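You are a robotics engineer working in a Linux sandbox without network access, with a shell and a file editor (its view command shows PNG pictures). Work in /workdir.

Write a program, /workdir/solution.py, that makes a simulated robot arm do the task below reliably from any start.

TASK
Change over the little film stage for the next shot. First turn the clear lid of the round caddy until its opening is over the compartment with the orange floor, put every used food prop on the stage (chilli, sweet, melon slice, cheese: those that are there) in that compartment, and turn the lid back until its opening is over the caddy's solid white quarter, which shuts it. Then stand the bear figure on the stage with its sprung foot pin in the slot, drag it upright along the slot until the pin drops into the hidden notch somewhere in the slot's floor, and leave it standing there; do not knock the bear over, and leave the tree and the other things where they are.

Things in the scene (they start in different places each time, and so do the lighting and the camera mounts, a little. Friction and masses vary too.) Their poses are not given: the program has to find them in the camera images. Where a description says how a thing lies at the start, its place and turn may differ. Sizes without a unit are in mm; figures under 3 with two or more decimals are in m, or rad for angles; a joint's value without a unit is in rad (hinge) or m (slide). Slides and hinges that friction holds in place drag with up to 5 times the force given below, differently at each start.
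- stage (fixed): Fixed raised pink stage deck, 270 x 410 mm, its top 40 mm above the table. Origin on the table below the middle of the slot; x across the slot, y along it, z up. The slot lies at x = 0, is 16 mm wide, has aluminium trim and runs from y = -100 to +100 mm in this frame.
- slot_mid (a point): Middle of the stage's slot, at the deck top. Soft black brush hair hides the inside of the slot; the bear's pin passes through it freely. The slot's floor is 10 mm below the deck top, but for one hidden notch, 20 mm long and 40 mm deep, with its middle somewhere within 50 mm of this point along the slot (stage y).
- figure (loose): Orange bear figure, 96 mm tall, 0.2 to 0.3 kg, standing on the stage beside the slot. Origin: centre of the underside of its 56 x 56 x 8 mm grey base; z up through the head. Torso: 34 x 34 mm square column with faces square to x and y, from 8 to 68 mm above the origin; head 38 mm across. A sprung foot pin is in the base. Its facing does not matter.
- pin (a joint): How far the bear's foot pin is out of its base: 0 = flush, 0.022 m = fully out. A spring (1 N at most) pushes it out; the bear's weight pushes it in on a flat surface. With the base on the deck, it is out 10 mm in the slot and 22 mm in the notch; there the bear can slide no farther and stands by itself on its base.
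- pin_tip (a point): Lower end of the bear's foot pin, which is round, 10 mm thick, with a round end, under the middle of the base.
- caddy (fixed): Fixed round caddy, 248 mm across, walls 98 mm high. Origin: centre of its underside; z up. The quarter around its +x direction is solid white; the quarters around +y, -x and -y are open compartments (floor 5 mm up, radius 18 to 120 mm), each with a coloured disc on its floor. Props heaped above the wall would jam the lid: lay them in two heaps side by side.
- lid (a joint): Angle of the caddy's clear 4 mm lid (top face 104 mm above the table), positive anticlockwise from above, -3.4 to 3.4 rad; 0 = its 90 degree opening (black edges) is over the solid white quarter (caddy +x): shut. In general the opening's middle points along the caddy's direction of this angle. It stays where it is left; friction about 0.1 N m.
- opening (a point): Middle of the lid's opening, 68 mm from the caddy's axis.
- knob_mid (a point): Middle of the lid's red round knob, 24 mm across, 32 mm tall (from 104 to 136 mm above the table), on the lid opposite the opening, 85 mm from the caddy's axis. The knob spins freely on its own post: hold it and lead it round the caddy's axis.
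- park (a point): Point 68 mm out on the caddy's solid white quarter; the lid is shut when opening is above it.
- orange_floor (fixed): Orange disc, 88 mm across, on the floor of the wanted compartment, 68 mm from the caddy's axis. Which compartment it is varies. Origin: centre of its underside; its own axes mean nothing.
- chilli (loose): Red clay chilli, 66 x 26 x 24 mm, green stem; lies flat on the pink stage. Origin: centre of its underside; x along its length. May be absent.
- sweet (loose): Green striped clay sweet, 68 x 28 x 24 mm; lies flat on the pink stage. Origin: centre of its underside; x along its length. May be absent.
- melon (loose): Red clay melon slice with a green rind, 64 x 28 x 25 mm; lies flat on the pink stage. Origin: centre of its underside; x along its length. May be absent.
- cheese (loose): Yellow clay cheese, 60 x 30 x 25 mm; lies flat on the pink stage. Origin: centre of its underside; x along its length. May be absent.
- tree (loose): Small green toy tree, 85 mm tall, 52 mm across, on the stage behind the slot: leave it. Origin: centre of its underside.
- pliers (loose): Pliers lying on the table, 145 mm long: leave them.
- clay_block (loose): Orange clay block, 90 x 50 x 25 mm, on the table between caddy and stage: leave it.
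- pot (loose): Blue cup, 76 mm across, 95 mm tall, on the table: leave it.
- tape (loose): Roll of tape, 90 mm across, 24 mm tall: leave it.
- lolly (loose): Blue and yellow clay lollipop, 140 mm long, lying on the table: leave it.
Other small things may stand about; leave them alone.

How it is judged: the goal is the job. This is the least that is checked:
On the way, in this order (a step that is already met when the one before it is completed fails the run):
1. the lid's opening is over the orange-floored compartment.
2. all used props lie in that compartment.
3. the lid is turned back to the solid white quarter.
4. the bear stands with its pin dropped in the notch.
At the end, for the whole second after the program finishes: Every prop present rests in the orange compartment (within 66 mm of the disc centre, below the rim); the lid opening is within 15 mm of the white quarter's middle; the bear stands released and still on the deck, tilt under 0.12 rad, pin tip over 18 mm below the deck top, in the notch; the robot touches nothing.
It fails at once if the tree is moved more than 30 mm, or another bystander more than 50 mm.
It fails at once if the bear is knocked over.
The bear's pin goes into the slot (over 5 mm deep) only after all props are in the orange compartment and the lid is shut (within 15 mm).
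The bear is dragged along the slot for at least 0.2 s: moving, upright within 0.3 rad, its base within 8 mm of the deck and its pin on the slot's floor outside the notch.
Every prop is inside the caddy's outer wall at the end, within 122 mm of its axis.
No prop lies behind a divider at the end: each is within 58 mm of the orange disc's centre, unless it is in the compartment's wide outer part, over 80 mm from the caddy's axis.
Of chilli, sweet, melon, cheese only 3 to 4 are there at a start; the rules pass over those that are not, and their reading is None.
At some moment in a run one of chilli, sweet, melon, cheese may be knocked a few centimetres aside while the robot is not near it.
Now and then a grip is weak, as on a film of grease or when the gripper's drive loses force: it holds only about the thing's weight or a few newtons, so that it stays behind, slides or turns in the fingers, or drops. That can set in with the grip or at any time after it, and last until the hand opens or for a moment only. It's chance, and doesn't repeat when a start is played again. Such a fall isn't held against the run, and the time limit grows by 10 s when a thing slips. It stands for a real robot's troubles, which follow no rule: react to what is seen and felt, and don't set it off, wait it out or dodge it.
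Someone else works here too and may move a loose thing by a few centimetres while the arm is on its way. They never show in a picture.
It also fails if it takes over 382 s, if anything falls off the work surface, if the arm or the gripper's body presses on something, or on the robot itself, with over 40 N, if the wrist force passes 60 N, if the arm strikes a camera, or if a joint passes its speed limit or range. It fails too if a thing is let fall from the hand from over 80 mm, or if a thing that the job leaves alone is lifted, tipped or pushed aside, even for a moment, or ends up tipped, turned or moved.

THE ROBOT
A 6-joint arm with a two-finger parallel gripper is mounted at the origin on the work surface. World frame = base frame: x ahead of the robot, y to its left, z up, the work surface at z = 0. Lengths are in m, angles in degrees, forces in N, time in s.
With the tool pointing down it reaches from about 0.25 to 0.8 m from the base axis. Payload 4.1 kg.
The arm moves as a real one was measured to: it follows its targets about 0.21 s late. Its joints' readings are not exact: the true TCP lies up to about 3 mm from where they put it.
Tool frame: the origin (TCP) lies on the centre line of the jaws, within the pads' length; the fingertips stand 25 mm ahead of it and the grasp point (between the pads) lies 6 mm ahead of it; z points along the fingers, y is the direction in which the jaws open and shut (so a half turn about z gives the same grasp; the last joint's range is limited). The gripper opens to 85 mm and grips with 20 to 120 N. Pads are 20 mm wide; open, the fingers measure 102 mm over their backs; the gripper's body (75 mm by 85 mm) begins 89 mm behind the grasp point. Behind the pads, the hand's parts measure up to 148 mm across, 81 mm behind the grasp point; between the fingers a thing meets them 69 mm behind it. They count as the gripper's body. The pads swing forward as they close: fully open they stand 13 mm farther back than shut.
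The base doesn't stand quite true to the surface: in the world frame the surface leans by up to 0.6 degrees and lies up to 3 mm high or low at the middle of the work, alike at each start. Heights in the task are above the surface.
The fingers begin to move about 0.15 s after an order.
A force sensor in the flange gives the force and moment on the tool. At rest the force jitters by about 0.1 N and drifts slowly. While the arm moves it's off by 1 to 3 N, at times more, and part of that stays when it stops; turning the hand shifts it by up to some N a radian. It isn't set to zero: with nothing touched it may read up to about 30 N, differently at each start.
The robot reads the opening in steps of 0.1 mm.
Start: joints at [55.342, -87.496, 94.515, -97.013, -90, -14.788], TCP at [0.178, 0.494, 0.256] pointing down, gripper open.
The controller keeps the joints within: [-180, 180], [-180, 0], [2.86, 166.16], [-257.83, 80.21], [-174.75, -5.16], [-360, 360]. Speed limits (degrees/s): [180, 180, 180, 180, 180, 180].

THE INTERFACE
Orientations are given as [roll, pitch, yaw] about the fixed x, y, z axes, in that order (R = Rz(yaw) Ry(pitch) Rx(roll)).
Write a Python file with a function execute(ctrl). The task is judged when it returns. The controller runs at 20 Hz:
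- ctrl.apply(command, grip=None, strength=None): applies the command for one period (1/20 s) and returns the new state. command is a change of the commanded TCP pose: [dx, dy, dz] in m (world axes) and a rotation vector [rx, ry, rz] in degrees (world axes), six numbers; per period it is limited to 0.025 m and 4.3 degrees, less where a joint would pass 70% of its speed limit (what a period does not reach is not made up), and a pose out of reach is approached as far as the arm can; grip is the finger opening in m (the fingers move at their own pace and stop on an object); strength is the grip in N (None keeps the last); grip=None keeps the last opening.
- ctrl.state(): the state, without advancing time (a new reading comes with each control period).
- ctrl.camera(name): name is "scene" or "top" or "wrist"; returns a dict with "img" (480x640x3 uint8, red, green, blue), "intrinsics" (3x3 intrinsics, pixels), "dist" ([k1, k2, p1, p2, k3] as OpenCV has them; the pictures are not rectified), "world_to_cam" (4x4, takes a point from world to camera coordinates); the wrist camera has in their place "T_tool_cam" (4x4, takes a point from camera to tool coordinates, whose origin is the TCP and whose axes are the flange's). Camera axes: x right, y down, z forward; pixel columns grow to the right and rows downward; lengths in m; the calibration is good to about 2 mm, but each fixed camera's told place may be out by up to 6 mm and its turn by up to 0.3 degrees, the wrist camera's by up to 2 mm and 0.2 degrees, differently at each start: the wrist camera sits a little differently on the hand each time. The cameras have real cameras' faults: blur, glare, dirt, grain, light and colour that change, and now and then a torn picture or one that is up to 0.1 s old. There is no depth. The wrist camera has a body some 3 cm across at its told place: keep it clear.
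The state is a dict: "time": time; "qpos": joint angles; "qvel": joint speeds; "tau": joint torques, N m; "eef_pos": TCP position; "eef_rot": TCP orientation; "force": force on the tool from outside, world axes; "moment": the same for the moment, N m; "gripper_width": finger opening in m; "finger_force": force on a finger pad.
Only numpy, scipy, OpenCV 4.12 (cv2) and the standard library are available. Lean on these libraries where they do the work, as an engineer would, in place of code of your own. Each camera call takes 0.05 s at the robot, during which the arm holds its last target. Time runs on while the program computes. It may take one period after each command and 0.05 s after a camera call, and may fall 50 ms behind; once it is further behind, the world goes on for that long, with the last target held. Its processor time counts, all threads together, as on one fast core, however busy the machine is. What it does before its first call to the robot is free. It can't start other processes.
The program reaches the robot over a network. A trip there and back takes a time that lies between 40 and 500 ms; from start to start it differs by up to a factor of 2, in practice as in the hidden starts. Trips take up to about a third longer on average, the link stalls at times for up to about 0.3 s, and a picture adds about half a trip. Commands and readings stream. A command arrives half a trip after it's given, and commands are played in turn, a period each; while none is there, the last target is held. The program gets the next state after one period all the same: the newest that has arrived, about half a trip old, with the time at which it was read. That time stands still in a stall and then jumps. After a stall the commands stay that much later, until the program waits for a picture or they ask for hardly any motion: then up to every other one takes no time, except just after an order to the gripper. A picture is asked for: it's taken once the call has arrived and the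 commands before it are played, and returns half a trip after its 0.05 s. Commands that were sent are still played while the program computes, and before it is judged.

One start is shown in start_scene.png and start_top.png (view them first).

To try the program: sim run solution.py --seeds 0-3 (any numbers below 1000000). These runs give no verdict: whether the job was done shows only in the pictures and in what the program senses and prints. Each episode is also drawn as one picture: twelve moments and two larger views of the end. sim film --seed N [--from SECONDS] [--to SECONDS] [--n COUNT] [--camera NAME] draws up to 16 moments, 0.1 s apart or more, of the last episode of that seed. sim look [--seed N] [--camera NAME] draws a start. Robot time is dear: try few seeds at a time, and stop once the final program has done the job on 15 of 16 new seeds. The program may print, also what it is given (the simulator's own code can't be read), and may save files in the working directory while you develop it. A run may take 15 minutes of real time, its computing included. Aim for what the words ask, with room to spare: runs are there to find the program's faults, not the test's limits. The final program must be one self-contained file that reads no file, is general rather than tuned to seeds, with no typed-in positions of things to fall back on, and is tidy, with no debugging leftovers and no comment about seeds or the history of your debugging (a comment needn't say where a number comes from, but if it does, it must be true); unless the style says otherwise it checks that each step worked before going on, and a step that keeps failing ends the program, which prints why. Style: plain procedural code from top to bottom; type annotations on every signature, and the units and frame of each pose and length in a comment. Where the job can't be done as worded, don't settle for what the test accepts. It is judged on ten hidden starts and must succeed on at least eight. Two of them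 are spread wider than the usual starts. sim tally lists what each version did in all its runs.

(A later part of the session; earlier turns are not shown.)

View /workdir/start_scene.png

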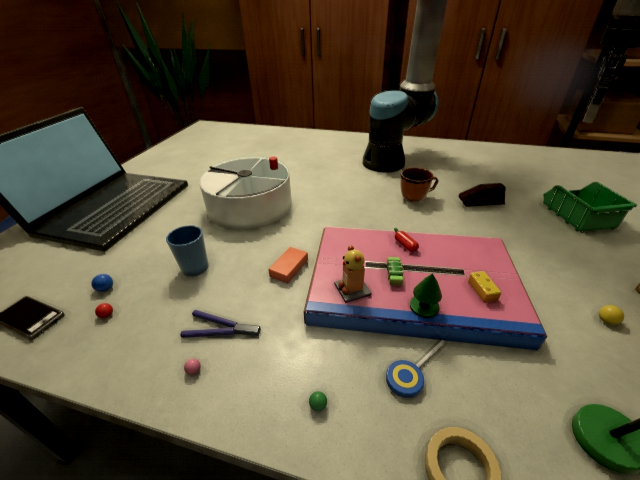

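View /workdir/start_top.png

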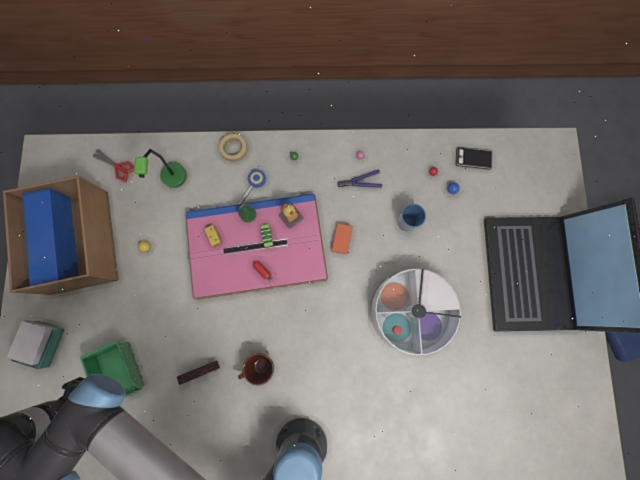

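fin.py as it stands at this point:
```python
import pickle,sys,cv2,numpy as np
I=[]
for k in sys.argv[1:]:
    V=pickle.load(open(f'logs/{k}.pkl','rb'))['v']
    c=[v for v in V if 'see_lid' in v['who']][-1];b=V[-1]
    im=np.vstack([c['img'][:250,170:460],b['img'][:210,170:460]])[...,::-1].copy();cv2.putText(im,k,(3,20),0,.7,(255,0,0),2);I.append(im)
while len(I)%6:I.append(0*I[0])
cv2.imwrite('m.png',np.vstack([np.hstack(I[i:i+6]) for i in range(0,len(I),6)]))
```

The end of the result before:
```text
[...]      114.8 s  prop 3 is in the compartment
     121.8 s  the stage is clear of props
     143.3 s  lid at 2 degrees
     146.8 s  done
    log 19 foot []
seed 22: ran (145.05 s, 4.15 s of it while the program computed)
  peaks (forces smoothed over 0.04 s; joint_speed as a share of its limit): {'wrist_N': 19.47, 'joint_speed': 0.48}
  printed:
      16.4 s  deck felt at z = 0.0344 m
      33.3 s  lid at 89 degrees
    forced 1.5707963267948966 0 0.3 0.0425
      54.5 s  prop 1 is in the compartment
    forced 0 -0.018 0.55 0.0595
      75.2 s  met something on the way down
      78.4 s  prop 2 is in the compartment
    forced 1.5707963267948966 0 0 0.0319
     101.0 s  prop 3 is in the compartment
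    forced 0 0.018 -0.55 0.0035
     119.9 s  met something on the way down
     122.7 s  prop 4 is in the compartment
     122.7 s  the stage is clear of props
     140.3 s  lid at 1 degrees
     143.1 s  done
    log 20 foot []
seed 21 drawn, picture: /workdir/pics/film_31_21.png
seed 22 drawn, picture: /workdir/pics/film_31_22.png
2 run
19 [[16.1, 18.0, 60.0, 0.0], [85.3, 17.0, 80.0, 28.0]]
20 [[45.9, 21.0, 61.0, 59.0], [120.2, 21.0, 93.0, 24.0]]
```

```bash
cd /workdir; sim film --seed 22 --from 108 --to 124 --n 16 --camera wrist;  python3 - <<'E'
import pickle,numpy as np
np.set_printoptions(precision=1,suppress=True,linewidth=200)
for k,t in ((19,85.2),(20,75.2),(20,120)):
  S=np.array(pickle.load(open(f'logs/{k}.pkl','rb'))['s']);i=np.argmin(abs(S[:,0]-t));print(k)
  for r in S[i-16:i+20:4]: print(round(r[0],2),r[6:9]*1000,r[9:12]-S[i-16,9:12],round(r[12]*1000,1),round(r[13]))
E
```

```text
picture: /workdir/pics/part_4_22.png
19
84.38 [ 544.8 -306.1  102.2] [0. 0. 0.] 28.3 26
84.58 [ 541.7 -305.8   94.3] [-0.6  0.3 -1. ] 28.3 26
84.79 [ 538.4 -305.5   85.9] [ 0.1  0.8 -0.7] 28.3 26
84.98 [ 536.8 -305.8   81.6] [-1.3 -0.6 13. ] 28.3 27
85.18 [ 536.4 -306.3   80.5] [-0.9 -3.  15.5] 28.3 28
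85.38 [ 536.2 -306.3   80.4] [ 0.2 -2.5 10.8] 28.3 27
85.58 [ 536.5 -305.3   85.2] [-0.6 -0.2 -1.3] 28.3 26
85.79 [ 542.7 -305.9   99. ] [-1.8  0.3 -0.3] 28.3 26
85.98 [ 546.6 -306.3  106.9] [-1.2  0.3 -0.8] 28.3 26
20
74.37 [ 411.  -148.3  108.3] [0. 0. 0.] 25.3 27
74.58 [ 411.8 -148.   106. ] [ 0.7 -0.3 -0.1] 25.3 27
74.78 [ 413.9 -147.   100.2] [ 0.7 -0.8  0. ] 25.3 27
74.98 [ 416.8 -145.8   92.1] [ 0.7 -0.5  0.1] 25.3 27
75.18 [ 419.6 -144.5   84.3] [-0.8  1.   5.6] 25.3 27
75.38 [ 421.9 -144.    79.9] [-0.8  1.5 11.2] 25.3 28
75.58 [ 422.3 -143.5   79.3] [ 1. -0.  0.] 25.3 27
75.78 [ 420.5 -144.1   87.6] [ 0.6  0.4 -1.6] 25.3 27
75.97 [ 415.6 -146.3   98.9] [ 1.2 -0.4 -1. ] 25.3 27
20
119.22 [ 414.1 -166.1  108.4] [0. 0. 0.] 24.4 27
119.42 [ 415.5 -165.6  106.9] [-0.4  0.4 -0.1] 24.4 27
119.62 [ 419.9 -164.   102.4] [-0.5 -0.2  0.1] 24.4 27
119.82 [ 425.4 -162.    96.6] [-1.   0.9 -0.4] 24.4 27
120.02 [ 429.7 -161.5   94. ] [-1.4 -1.9 19.1] 24.4 29
120.22 [ 431.  -161.4   93.3] [-0.4 -3.6 18.8] 24.4 29
120.42 [ 429.1 -160.6   96.7] [ 0.8  0.5 -1.3] 24.4 27
120.62 [ 422.1 -163.2  102.8] [ 1.  -0.1  0.3] 24.4 27
120.82 [ 416.1 -165.4  107. ] [ 0.5  0.2 -0.8] 24.4 27
```

View /workdir/pics/part_4_22.png

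```bash
cd /workdir; python3 fin.py 19 20; cat solution.py | sed -n '395,2000p'
```

View /workdir/m.png

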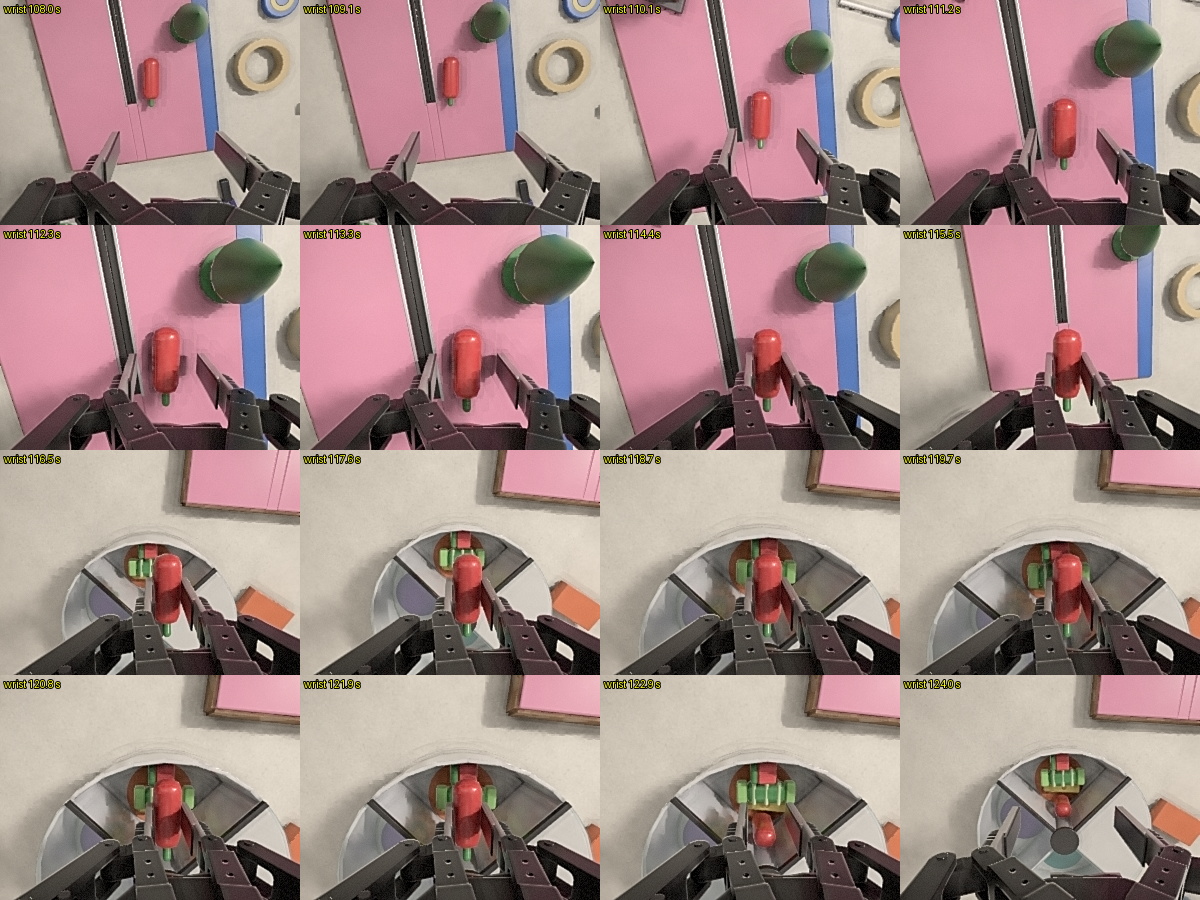

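```text
def give_up(reason: str) -> NoReturn:
    """End the program."""
    raise RuntimeError(reason)


def note(arm: Record, text: str) -> None:
    """Print a line of progress."""
    print(f"{arm['state']['time']:6.1f} s  {text}")


def tip_reach(opening: float) -> float:
    """How far (m, tool z) the fingertips stand ahead of the TCP at an opening (m)."""
    return 0.025 - 0.013 * (opening / 0.085) ** 2.5


def adopt_state(arm: Record) -> None:
    """Take the resting arm's measured TCP (world) as the controller's target."""
    arm["target_pos"] = np.array(arm["state"]["eef_pos"])
    arm["target_rot"] = Rotation.from_euler("xyz", arm["state"]["eef_rot"], degrees=True)


def step(arm: Record, pose: Array, opening: float | None = None, strength: float | None = None) -> Record:
    """Command a nearby pose (world), and an opening (m) and grip force (N), for one period."""
    rotation = tool_rotation(pose)
    turn = (rotation * arm["target_rot"].inv()).as_rotvec(degrees=True)
    arm["state"] = arm["ctrl"].apply([*(pose[:3] - arm["target_pos"]), *turn], opening, strength)
    arm.update(pose=pose.copy(), target_pos=pose[:3].copy(), target_rot=rotation)
    return arm["state"]


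def wait(arm: Record, seconds: float) -> Array:
    """Hold still for a time on the robot's clock; return the force (world, N) at its end."""
    until = arm["state"]["time"] + seconds
    forces = [step(arm, arm["pose"])["force"]]
    while arm["state"]["time"] < until:
        forces.append(step(arm, arm["pose"])["force"])
    return np.mean(forces[-3:], 0)


def settle(arm: Record) -> None:
    """Wait until the free arm has arrived; make up for motion that the controller cut short."""
    for _ in range(TRIES):
        for _ in range(40):
            state = step(arm, arm["pose"])
            measured = Rotation.from_euler("xyz", state["eef_rot"], degrees=True)
            miss = np.linalg.norm(state["eef_pos"] - arm["pose"][:3])
            if miss + 0.2 * (measured * arm["target_rot"].inv()).magnitude() < 0.0005:
                return
        if miss < 0.003 and (measured * arm["target_rot"].inv()).magnitude() < 0.01:
            return
        adopt_state(arm)
    give_up(f"the arm cannot reach {np.round(arm['pose'], 3)}")


def follow(arm: Record, path: Callable[[float], Array], seconds: float,
           stop: Callable[[Record], bool] | None = None) -> bool:
    """Ease along path(0..1) of poses (world), which takes seconds at peak speed; False if stopped."""
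    count = int(max(seconds * np.pi / 2, 0.4) / PERIOD) + 1
    for share in (1 - np.cos(np.pi * np.arange(1, count + 1) / count)) / 2:
        state = step(arm, path(share))
        if stop and stop(state):
            return False
    return True


def glide(arm: Record, goal: Array, speed: float = FAST, stop: Callable[[Record], bool] | None = None,
          turn_rate: float = TURN_RATE) -> bool:
    """Move straight to a pose (world) at a peak speed (m/s) and turn rate (rad/s); False if stopped."""
    start, change = arm["pose"], goal - arm["pose"]
    distance = np.linalg.norm(change[:3])
    seconds = max(distance / speed, np.linalg.norm(change[3:]) / turn_rate, np.sqrt(distance / 0.6))
    return follow(arm, lambda share: start + share * change, seconds, stop)


def at_height(pose: Array, z: float) -> Array:
    """The same pose at world height z (m)."""
    return np.array([pose[0], pose[1], z, pose[3], pose[4]])


def shifted(pose: Array, offset: Array) -> Array:
    """A pose moved by a world vector (m)."""
    return pose + np.array([*offset, 0, 0])


def lower(arm: Record, goal: Array, speed: float = SLOW) -> bool:
    """Go down to a pose (world); on meeting anything, go back at once and return False."""
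    start, rest = arm["pose"], arm["state"]["force"]

    def bumped(state: Record) -> bool:
        return np.linalg.norm(state["force"] - rest) > 9

    clear = glide(arm, goal, speed, bumped) and not any(bumped(step(arm, goal)) for _ in range(14))
    if not clear:
        note(arm, "met something on the way down")
        step(arm, at_height(arm["pose"], min(arm["state"]["eef_pos"][2] + 0.003, arm["pose"][2] + 0.02)))
        glide(arm, start)
    return clear


def creep(arm: Record, direction: Array, distance: float, lead: float,
          stop: Callable[[Record], bool] | None = None, firm: float = 3.5) -> Array | None:
    """Feel along a unit direction (world) for up to a distance (m); the TCP (world) at first contact.

    The target never leads the measured TCP by more than lead (m), which bounds the push however
    late the readings come. A contact counts if it still pushes back with firm (N) once the arm is
    at rest; the arm then returns to where it began. Sideways forces are yielded to.
    """
    start = arm["pose"][:3]
    rest = wait(arm, 0.3)
    until = arm["state"]["time"] + 5 + 1.5 * distance / lead
    while (arm["state"]["eef_pos"] - start) @ direction < distance - 0.0005:
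        state = arm["state"]
        if state["time"] > until or (stop and stop(state)):
            return None
        force = state["force"] - rest
        push = -force @ direction
        if push > 3:
            touched = state["eef_pos"]
            if (rest - wait(arm, 0.7)) @ direction > firm:
                back = min((touched - arm["pose"][:3]) @ direction, 0)
                glide(arm, shifted(arm["pose"], back * direction), SLOW)
                return touched
            rest = rest - 0.5 * push * direction
            continue
        sideways = force + push * direction
        ahead = (arm["pose"][:3] - state["eef_pos"]) @ direction
        advance = np.clip(lead - ahead, 0, lead / 9)
        yielding = 3e-5 * np.sign(sideways) * (np.abs(sideways) > 3)
        step(arm, shifted(arm["pose"], advance * direction + yielding))
    return None


def set_jaws(arm: Record, opening: float, strength: float = 25.0) -> float:
    """Order an opening (m) and grip force (N); return the opening (m) at which the fingers stop."""
    until = step(arm, arm["pose"], opening, strength)["time"] + 2.2
    widths = {}
    while arm["state"]["time"] < until:
        state = step(arm, arm["pose"])
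        widths[state["time"]] = state["gripper_width"]
        steady = len(widths) > 10 and np.ptp(list(widths.values())[-4:]) < 0.0003
        if steady and (abs(state["gripper_width"] - opening) < 0.001
                       or (state["gripper_width"] > opening and state["finger_force"] > 10)):
            break
    return arm["state"]["gripper_width"]


def grip(arm: Record, opening: float, strength: float) -> float:
    """Close the jaws with a force (N), afresh from an opening (m) if they are weak; return the width (m)."""
    width = set_jaws(arm, 0.0, strength)
    if width > 0.01 and arm["state"]["finger_force"] < 0.7 * strength:
        note(arm, "weak grip; closing afresh")
        set_jaws(arm, opening, strength)
        width = set_jaws(arm, 0.0, strength)
    return width


def rise(arm: Record, site: Record) -> None:
    """Go straight up to travel height if below it."""
    if arm["pose"][2] < site["deck"] + TRAVEL_HEIGHT - 0.001:
        glide(arm, at_height(arm["pose"], site["deck"] + TRAVEL_HEIGHT))


def picture(arm: Record, name: str, at_rest: bool = True) -> Record:
    """A despeckled picture with its calibration and world_to_cam; what is in the hand needs no rest."""
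    if at_rest:
        settle(arm)
    view = dict(arm["ctrl"].camera(name))
    view["img"] = cv2.medianBlur(view["img"], 3).astype(np.float32)
    if name == "wrist":
        tool_to_world = np.eye(4)
        tool_to_world[:3, :3], tool_to_world[:3, 3] = arm["target_rot"].as_matrix(), arm["target_pos"]
        view["img"] *= arm["wrist_gains"]
        view["world_to_cam"] = np.linalg.inv(tool_to_world @ view["T_tool_cam"])
    arm["state"] = arm["ctrl"].state()
    return view


def look_from(arm: Record, site: Record, xy: Array, z: float, yaw: float) -> Record:
    """A wrist picture with the camera above world xy, the TCP at world height z (m) and the jaws open."""
    pose = np.array([*xy, z, yaw, 0.0])
    pose[:2] -= tool_rotation(pose).apply(CAMERA_IN_TOOL)[:2]
    while arm_room(pose) < 0.005 and pose[2] > 0.3:  # far out, the arm reaches less high
        pose[2] -= 0.01
    rise(arm, site)
    step(arm, arm["pose"], 0.085)
    glide(arm, pose)
    view = picture(arm, "wrist")
    pink = deck_colour(view, site["stage"])
    if pink is not None:
        site["pink"] = pink
    return view


# ---------------------------------------------------------------- keeping clear

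def hand_points(opening: float) -> Array:
    """Points (tool frame, m) on the outside of the hand and its camera at an opening (m)."""
    half = opening / 2
    # Sections of a finger: distance behind its tip, distance from the centre line, half width.
    sections = [(0.0, half, 0.010), (0.0, half + 0.009, 0.010), (0.02, half + 0.009, 0.010),
                (0.043, half + 0.014, 0.011), (0.06, half + 0.014, 0.011), (0.078, half + 0.014, 0.019),
                (0.080, half + 0.033, 0.015), (0.09, half, 0.019), (0.105, half / 2 + 0.052, 0.015),
                (0.13, 0.072, 0.015), (0.112, 0.015, 0.038), (0.112, 0.043, 0.038)]
    points = [[x, side * y, tip_reach(opening) - back]
              for back, y, width in sections for side in (-1, 1) for x in (-width, 0, width)]
    return np.array(points + [CAMERA_IN_TOOL + [0.015, 0, 0.015]])


def columns(site: Record, target: Record | None, props: list[Record]) -> Array:
    """What stands round a target prop, as upright cylinders [world x, y, radius, top z] in m.

    With no target it is the bear that is to be taken, and it is left out.
    """
    deck, table = site["deck"], site["deck"] - DECK_HEIGHT
    found = [[*site["tree"], r, deck + h] for r, h in ((0.029, 0.045), (0.019, 0.065), (0.009, 0.087))]
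    if target is not None:
        found += [[*site["bear"], r, deck + h] for r, h in ((0.038, 0.009), (0.028, 0.022), (0.024, 0.097))]
    found += [[*xy, 0.016, prop["floor"] + PROP_HEIGHT] for prop in props if prop is not target
              for xy in to_world(prop["place"], [[-0.019, 0], [0, 0], [0.019, 0]])]
    edge = grid(site["stage"], DECK_HALF - 0.015, 0.01)
    found += [[*xy, 0.016, deck] for xy in edge[past_deck_edge(site, edge) > -0.02]]
    found.append([*site["caddy"], CADDY_RADIUS + 0.002, table + LID_HEIGHT])
    found.append([*(site["caddy"] - KNOB_ORBIT * heading(site["opening"])), 0.014, table + KNOB_TOP])
    found = np.array(found)
    return found[found[:, 3] > (deck if target is None else target["floor"]) + 0.002]


def arm_room(pose: Array) -> float:
    """How far (m) the arm at a pose (world) is from folding onto its shoulder or stretching straight."""
    fingers = tool_rotation(pose).apply([0, 0, 1])
    wrist = pose[:3] - TOOL_LENGTH * fingers
    pan = np.arctan2(wrist[1], wrist[0]) - np.arcsin(min(WRIST_SIDE / np.hypot(*wrist[:2]), 1))
    side = np.array([*heading(pan + np.pi / 2), 0])
    link = np.cross(fingers, side)
    forearm_end = wrist - WRIST_SIDE * side - WRIST_LINK * link / np.linalg.norm(link)
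    span = np.linalg.norm(forearm_end - SHOULDER_HEIGHT * UP)
    return min(span - 0.18, 0.81 - span)


def clearance(pose: Array, opening: float, obstacles: Array) -> float:
    """Least gap (m) of the hand, at a pose (world) or straight above it, to cylinders; or the arm's room."""
    points = (tool_rotation(pose).apply(hand_points(opening)) + pose[:3])[:, None]
    beside = np.linalg.norm(points[..., :2] - obstacles[:, :2], axis=-1) - obstacles[:, 2]
    return min(np.maximum(beside, points[..., 2] - obstacles[:, 3]).min(), arm_room(pose))


def tip_pose(point: Array, yaw: float, tilt: float, opening: float) -> Array:
    """The pose (world) that puts the middle of the fingertips at a world point at an opening (m)."""
    pose = np.array([*point, yaw, tilt])
    return shifted(pose, tool_rotation(pose).apply([0, 0, -tip_reach(opening)]))


# ---------------------------------------------------------------- the stage

def survey(arm: Record, site: Record) -> list[Record]:
    """Look over the stage, each time from the other half; update bear and tree, return the props."""
    for _ in range(TRIES):
        site["survey_side"] *= -1
        xy = to_world(site["stage"], [0.035, 0.05 * site["survey_side"]])
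        view = look_from(arm, site, xy, SURVEY_HEIGHT, site["stage"][2])
        beside = grid(site["stage"], (0.12, 0.4), 0.01)
        arm["wrist_gains"] *= white_balance(view, beside[:, past_deck_edge(site, beside[12]) > 0.03])
        site["pink"] = deck_colour(view, site["stage"])
        stage = site["stage"] if site["slot_found"] else find_slot(view, site["stage"], site["deck"])
        if stage is None or site["pink"] is None:
            continue
        site.update(stage=stage, slot_found=True)
        bear, tree = find_bear(view, site, stage, DECK_HALF), find_tree(view, site)
        site.update({name: xy for name, xy in (("bear", bear), ("tree", tree)) if xy is not None})
        if "bear" in site and "tree" in site:
            props = find_props(view, site, stage, DECK_HALF + 0.01, site["deck"])
            return [prop for prop in props if floor_under(site, prop["place"][:2]) == site["deck"]]
    give_up("cannot make out the slot, the bear and the tree")


def floor_under(site: Record, xy: Array) -> float | None:
    """World z (m) of the surface at world xy: deck, lid or table; None in the lid's opening."""
    table = site["deck"] - DECK_HEIGHT
    if past_deck_edge(site, xy) < 0.003:
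        return site["deck"]
    if np.linalg.norm(xy - site["caddy"]) > CADDY_RADIUS:
        return table
    along, across = to_local(np.array([*site["caddy"], site["opening"]]), xy)
    return None if along > abs(across) else table + LID_HEIGHT


def measure_deck(arm: Record, site: Record, props: list[Record]) -> None:
    """Touch a bare spot near the deck's middle with shut fingers to learn its world height."""
    spots = grid(site["stage"], (0.09, 0.15), 0.01).reshape(-1, 2)
    spots = spots[np.abs(to_local(site["stage"], spots)[:, 0]) > 0.025]
    things = np.array([site["bear"], site["tree"]] + [prop["place"][:2] for prop in props])
    room = np.linalg.norm(spots[:, None] - things, axis=-1).min(1)
    spot = spots[np.argmax(np.minimum(room, 0.12) - 0.1 * np.linalg.norm(spots - site["stage"][:2], axis=1))]
    obstacles = columns(site, {"floor": site["deck"]}, props)
    poses = [tip_pose(np.array([*spot, site["deck"] + 0.006]), site["stage"][2] + turn, 0, 0)
             for turn in (0, -np.pi / 4, np.pi / 4)]
    pose = max(poses, key=lambda p: min(clearance(p, 0, obstacles), 0.04))
    step(arm, arm["pose"], 0.0)
    glide(arm, at_height(pose, site["deck"] + TRAVEL_HEIGHT))
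    glide(arm, shifted(pose, 0.03 * UP))
    touched = creep(arm, -UP, 0.018, 0.0009) if lower(arm, pose) else None
    if touched is None:
        give_up("the deck is not at the height where it should be")
    site["deck"] = touched[2] - tip_reach(0)
< truncated lines 305-517 >
... give_up("the way into the compartment is blocked")
    if not (lower(arm, heap, 0.05) or lower(arm, shifted(middle, 0.015 * UP), 0.03)):
        settle(arm)
    if dropped(arm["state"]):
        site["drops"].append(middle[:2])
        note(arm, "the prop slipped out at the compartment")
        held = False
    else:
        set_jaws(arm, min(arm["state"]["gripper_width"] + 0.011, 0.085))
    glide(arm, at_height(middle, max(entry, middle[2]) + 0.01))
    return held


def search(arm: Record, site: Record) -> list[Record]:
    """Stray props on the lid, the deck or the table: near where one fell, then all round the stage."""
    table = site["deck"] - DECK_HEIGHT
    spots = [[*(xy + [0, dy]), -np.pi / 2] for xy in site["drops"][-1:] for dy in (-0.07, 0.08)]
    spots += [[*to_world(site["stage"], [0, y]), site["stage"][2] - np.pi / 2] for y in (0.17, -0.02, -0.21)]
    for spot in np.array(spots):  # places (world) of the camera
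        spot[:2] *= np.clip(np.linalg.norm(spot[:2]), 0.38, 0.66) / np.linalg.norm(spot[:2])
        view = look_from(arm, site, spot[:2], SURVEY_HEIGHT - 0.02, spot[2])
        around = np.array([*to_world(spot, [-0.04, 0]), spot[2]])
        props = [prop for floor in (table + LID_HEIGHT, site["deck"], table)
                 for prop in find_props(view, site, around, (0.13, 0.28), floor)
                 if floor_under(site, prop["place"][:2]) == floor and is_stray(site, prop)]
        if props:
            return props
    return []


def is_stray(site: Record, prop: Record) -> bool:
    """Whether a find is a prop: a good fit and, on the table, not there in the first top picture."""
    top = site["top"]
    before = colours(sample(top, grid(prop["place"], (0.024, 0.010), 0.002), prop["floor"] + 0.02), top["pink"])
    bystander = prop["floor"] < site["deck"] and np.mean(before["red"] + before["yellow"] + before["green"]) > 0.4
    return prop["quality"] > 0.52 and not bystander


def props_left(arm: Record, site: Record, dismissed: list[Record]) -> list[Record]:
    """The props on the stage, bar faint finds that a closer look has dismissed; none takes two views."""
    for _ in range(2):
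        props = [prop for prop in survey(arm, site)
                 if prop["quality"] > 0.6 or nearest_prop(dismissed, prop["place"][:2], 0.04) is None]
        if props:
            break
    return props


def clear_props(arm: Record, site: Record, first_seen: list[Record]) -> None:
    """Put every prop in the open compartment."""
    delivered, failures, dismissed = 0, 0, []
    counts = [sum(prop["quality"] > 0.5 for prop in first_seen)]
    while delivered < MOST_PROPS:
        if failures > 2 * TRIES:
            give_up("cannot get the props into the compartment")
        props = props_left(arm, site, dismissed)
        counts.append(delivered + sum(prop["quality"] > 0.5 for prop in props))
        if not props and delivered < max(FEWEST_PROPS, *counts):
            props = search(arm, site)
        if not props:
            confirmed = np.clip(sorted(counts)[-2], FEWEST_PROPS, MOST_PROPS)  # seen at least twice
            if delivered + falls_near_opening(site) < confirmed:
                give_up("a prop is missing")
            break
        # The easiest first; of equals the widest, which makes the steadiest foot for a heap.
        merits = [plan_grasp(prop, columns(site, prop, props))["merit"] + 0.1 * prop["width"] for prop in props]
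        chosen = props[np.argsort(merits)[::-1][failures // 2 % len(props)]]
        prop, grasp = aim(arm, site, chosen) or (None, None)
        if prop is None:
            note(arm, "no prop there on a closer look")
            dismissed.append(chosen)
        elif grasp["gap"] < -0.001:
            note(arm, "no room for the fingers")
        elif pick(arm, site, prop, grasp) and deliver(arm, site, grasp, delivered):
            delivered += 1
            note(arm, f"prop {delivered} is in the compartment")
            continue
        failures += 1
    note(arm, "the stage is clear of props")


# ---------------------------------------------------------------- the bear

# The long pads would pinch the head from straight above; tilted, they pass behind it to the torso.
BEAR_TILT = np.radians(40)
BEAR_OPENING = 0.064  # m
BEAR_LIFT = 0.004  # m: carried this low, the bear stays on its feet if it slips
DRAG_START, DRAG_END = 0.074, 0.062  # m, stage |y|: both beyond wherever the notch may be


def bear_pose(site: Record, place: Array, lift: float) -> Array:
    """The pose (world) that holds the bear's torso, with the bear at a place and lifted (m)."""
    crossing = np.array([*place[:2], site["deck"] + 0.038 + lift])
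    pose = tip_pose(crossing, place[2], BEAR_TILT, TORSO_WIDTH)
    return shifted(pose, tool_rotation(pose).apply([0, 0, 0.010]))


def held_bear(arm: Record, site: Record) -> Array:
    """Where the held bear is (stage x, y in m)."""
    offset = bear_pose(site, np.array([0, 0, arm["pose"][3]]), 0)[:2]
    return to_local(site["stage"], arm["pose"][:2] - offset)


def see_bear(arm: Record, site: Record) -> Array:
    """The standing bear's place (world), from straight above."""
    for attempt in range(TRIES):
        view = look_from(arm, site, site["bear"] + 0.02 * (attempt > 1), site["deck"] + 0.18, site["stage"][2])
        head = find_bear(view, site, np.array([*site["bear"], 0.0]), (0.06, 0.06))
        place = None if head is None else fit_base(view, site, head)
        if place is not None and np.linalg.norm(place[:2] - head) < 0.008:
            site["bear"] = place[:2]
            return place
        survey(arm, site)
    give_up("cannot see the bear standing upright")


def bear_route(site: Record, place: Array) -> list[Array]:
    """The bear's places (world) from a grasp to beside the slot; yaw is that of the hand on it.

    Where there is room, the jaws end up along the slot, so that a pad pushes the bear squarely.
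    """
    stage = site["stage"]
    x, y = to_local(stage, place[:2])
    if abs(x) < 0.010 and abs(y) < SLOT_SIZE[0] / 2:
        stops = [[x, y]]
    else:
        end = np.copysign(DRAG_START, y - to_local(stage, site["tree"])[1] if x > 0 else y)
        stops = [[np.copysign(max(abs(x), 0.016), x), y], [np.copysign(0.012, x), end]]
    obstacles = columns(site, None, [])
    best, best_merit = [], -np.inf
    for first in wrap(place[2] - stage[2], np.pi / 2) + np.pi / 2 * np.arange(-2, 3):
        for last in np.radians([0, -25, 25, -50, 50, -90, 90]):
            route = [np.array([*to_world(stage, stop), stage[2] + first]) for stop in [[x, y], *stops]]
            route[-1][2] = stage[2] + last
            swept = route + [np.array([*to_world(stage, [0, end]), stage[2] + last])
                             for end in (-DRAG_END, DRAG_END)]
            gap = min(clearance(bear_pose(site, between, 0), BEAR_OPENING, obstacles)
                      for a, b in zip(swept, swept[1:]) for between in np.linspace(a, b, 4))
            merit = min(gap, 0.015) - 0.002 * abs(first - last) - 0.006 * abs(last)
            if gap > 0.002 and merit > best_merit:
                best, best_merit = route, merit
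    return best or give_up("no room to take the bear")


def grip_bear(arm: Record, site: Record, place: Array) -> bool:
    """Check from just above that the bear is still at a place (world), then grip its torso."""
    pose = bear_pose(site, place, 0)
    step(arm, arm["pose"], BEAR_OPENING)
    glide(arm, shifted(pose, 0.11 * UP))
    glide(arm, shifted(pose, 0.08 * UP))
    head = find_bear(picture(arm, "wrist"), site, place, (0.03, 0.03))
    if (head is None or (np.abs(to_local(place, head)) > (0.014, 0.008)).any()) and doubted(site, place[:2]):
        note(arm, "the bear seems to have moved")
        return False
    return lower(arm, pose) and abs(grip(arm, BEAR_OPENING, 40.0) - TORSO_WIDTH) < 0.0035


def foot_patch(arm: Record, site: Record) -> Array:
    """A map, fixed to the hand, of where the held bear's orange torso meets its base; 0.5 mm a row."""
    pose = arm["pose"]
    place = np.array([*to_world(site["stage"], held_bear(arm, site)), pose[3]])
    base_top = site["deck"] + BASE_HEIGHT + pose[2] - bear_pose(site, place, 0)[2]  # world z, m
    place[:2] = to_world(place, [-TORSO_WIDTH / 2, 0])
    rgb = sample(picture(arm, "wrist", at_rest=False), grid(place, (0.02, 0.012), 0.0005), base_top)
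    return ramp(1 - rgb[..., 1] / (rgb[..., 0] + 1), 0.08, 0.2)


def sits_true(arm: Record, site: Record, gripped: Array) -> bool:
    """Whether the bear's foot is within 4 mm of where it was in the hand in an earlier foot patch."""
    for _ in range(2):
        match = cv2.matchTemplate(foot_patch(arm, site), gripped[20:-20], cv2.TM_CCOEFF_NORMED)
        if match.max() > 0.5 and abs(np.argmax(match) - 20) <= 8:
            return True
    note(arm, "the bear has shifted in the fingers")
    return False


def seat_pin(arm: Record, site: Record, route: list[Array], slipped: Callable[[Record], bool]) -> bool:
    """Carry the bear along a route (world), feel its pin into the slot and stand it there."""
    gripped = foot_patch(arm, site)
    glide(arm, bear_pose(site, route[0], BEAR_LIFT), SLOW)
    for start, end in zip(route, route[1:]):
        # Short hops, so that a bear that turns in the fingers is seen long before it would topple.
        hops = np.ceil(max(np.linalg.norm(end[:2] - start[:2]) / 0.016, abs(end[2] - start[2]) / 0.3) - 0.01)
        for place in np.linspace(start, end, int(hops) + 1)[1:]:
            if not (glide(arm, bear_pose(site, place, BEAR_LIFT), 0.05, slipped, np.radians(35))
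                    and sits_true(arm, site, gripped)):
                return False
    wait(arm, 0.3)
    x = held_bear(arm, site)[0]
    across = np.array([*heading(site["stage"][2]), 0]) * (-1 if x > 0 else 1)  # world
    if creep(arm, across, abs(x) + 0.008, 0.0018, slipped) is None or not sits_true(arm, site, gripped):
        return False
    note(arm, f"pin felt against the slot's wall at stage x = {held_bear(arm, site)[0]:.4f} m")
    glide(arm, shifted(arm["pose"], -0.003 * across), SLOW)
    wait(arm, 0.4)
    if creep(arm, -UP, BEAR_LIFT + 0.004, 0.001, slipped) is None:
        return False
    glide(arm, shifted(arm["pose"], 0.0018 * UP), SLOW)  # the base skims the deck, which leans a little
    wait(arm, 0.4)
    return True


def drag_to_notch(arm: Record, site: Record, slipped: Callable[[Record], bool]) -> float | None:
    """Drag the bear along the slot until its pin is caught both ways; return the notch's stage y (m)."""
    y = held_bear(arm, site)[1]
    if site["drag_sign"] * y > DRAG_END - 0.004:
        site["drag_sign"] *= -1
    along = site["drag_sign"] * np.array([*heading(site["stage"][2] + np.pi / 2), 0])  # world
    front = creep(arm, along, DRAG_END - site["drag_sign"] * y, 0.0033, slipped)
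    if front is None:
        return None
    glide(arm, shifted(arm["pose"], -0.003 * along), SLOW)
    wait(arm, 0.4)
    back = creep(arm, -along, 0.014, 0.002, slipped)
    if back is None or (front - back) @ along < 0.006:
        return None
    note(arm, f"notch felt, with {1000 * (front - back) @ along:.0f} mm of play")
    glide(arm, shifted(arm["pose"], ((front + back) / 2 - arm["pose"][:3]) @ along * along), SLOW)
    return held_bear(arm, site)[1]


def move_bear(arm: Record, site: Record, route: list[Array]) -> float | None:
    """Take the gripped bear as far as the grip holds and set it down; return the notch's stage y (m)."""
    firm = arm["state"]

    def slipped(state: Record) -> bool:
        return (abs(state["gripper_width"] - firm["gripper_width"]) > 0.003
                or state["finger_force"] < 0.65 * firm["finger_force"])

    notch = drag_to_notch(arm, site, slipped) if seat_pin(arm, site, route, slipped) else None
    if notch is None:
        note(arm, "lost the feel of the bear; taking it afresh")
    wait(arm, 0.4)
    standing = bear_pose(site, route[0], 0)[2]  # TCP world z, m
    creep(arm, -UP, arm["pose"][2] - standing + (0.0005 if notch is None else 0.003), 0.001, firm=1.5)
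    site["bear"] = to_world(site["stage"], held_bear(arm, site))
    return notch


def stand_bear(arm: Record, site: Record) -> None:
    """Bring the bear's pin into the slot and along it into the notch; see that it stands there."""
    for y in (0.0, 0.03, -0.03):  # stage, m
        view = look_from(arm, site, to_world(site["stage"], [0.02, y]), site["deck"] + 0.22, site["stage"][2])
        stage = find_slot(view, site["stage"], site["deck"])
        if stage is not None:
            site["stage"] = stage
            break
    place = see_bear(arm, site)
    for _ in range(TRIES + 2):
        route = bear_route(site, place)
        notch = move_bear(arm, site, route) if grip_bear(arm, site, route[0]) else None
        set_jaws(arm, BEAR_OPENING)
        glide(arm, at_height(arm["pose"], site["deck"] + TRAVEL_HEIGHT), 0.2)
        place = see_bear(arm, site)
        x, y = to_local(site["stage"], place[:2])
        if notch is not None and abs(x) < 0.006 and abs(y - notch) < 0.007:
            note(arm, f"the bear stands in the notch, at stage x, y = {x:.4f}, {y:.4f} m")
            return
    give_up("cannot get the bear's pin into the notch")


# ---------------------------------------------------------------- the job

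def change_over(arm: Record) -> None:
    """The whole job, step by step."""
    for _ in range(TRIES):
        top = picture(arm, "top")
        white_balance(top, grid(WORK_MIDDLE, (0.3, 0.55), 0.01))
        stage = rough_stage(top)
        if stage is not None:
            break
    else:
        give_up("cannot see the stage")
    top["pink"] = deck_colour(top, stage)
    # What is known of the scene, in the world frame; it is filled in and refined along the way.
    site = {"top": top, "stage": stage, "slot_found": False, "deck": DECK_HEIGHT, "pink": None,
            "survey_side": -1, "caddy": rough_caddy(top), "opening": 0.0, "drops": [], "doubts": [],
            "drag_sign": 1}
    props = survey(arm, site)
    measure_deck(arm, site, props)

    see_lid(arm, site)
    site["lid_angle"] = wrap(site["opening"] - site["white"])
    goal = wrap(site["orange"] - site["white"])
    if abs(goal) > 0.75 * np.pi:
        goal = np.copysign(np.pi, site["lid_angle"])
    turn_lid(arm, site, goal)
    clear_props(arm, site, props)
    see_lid(arm, site)
    site["lid_angle"] = goal + wrap(site["opening"] - site["white"] - goal)
    turn_lid(arm, site, 0.0)
    survey(arm, site)
    stand_bear(arm, site)


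def execute(ctrl: Any) -> None:
    """Do the job, or print why it was given up."""
    state = ctrl.state()
    arm = {"ctrl": ctrl, "state": state, "wrist_gains": np.ones(3, np.float32),
           "pose": np.array([*state["eef_pos"], np.radians(state["eef_rot"][2]), 0.0])}
    adopt_state(arm)
    try:
        change_over(arm)
        note(arm, "done")
    except RuntimeError as reason:
        note(arm, f"giving up: {reason}")
```

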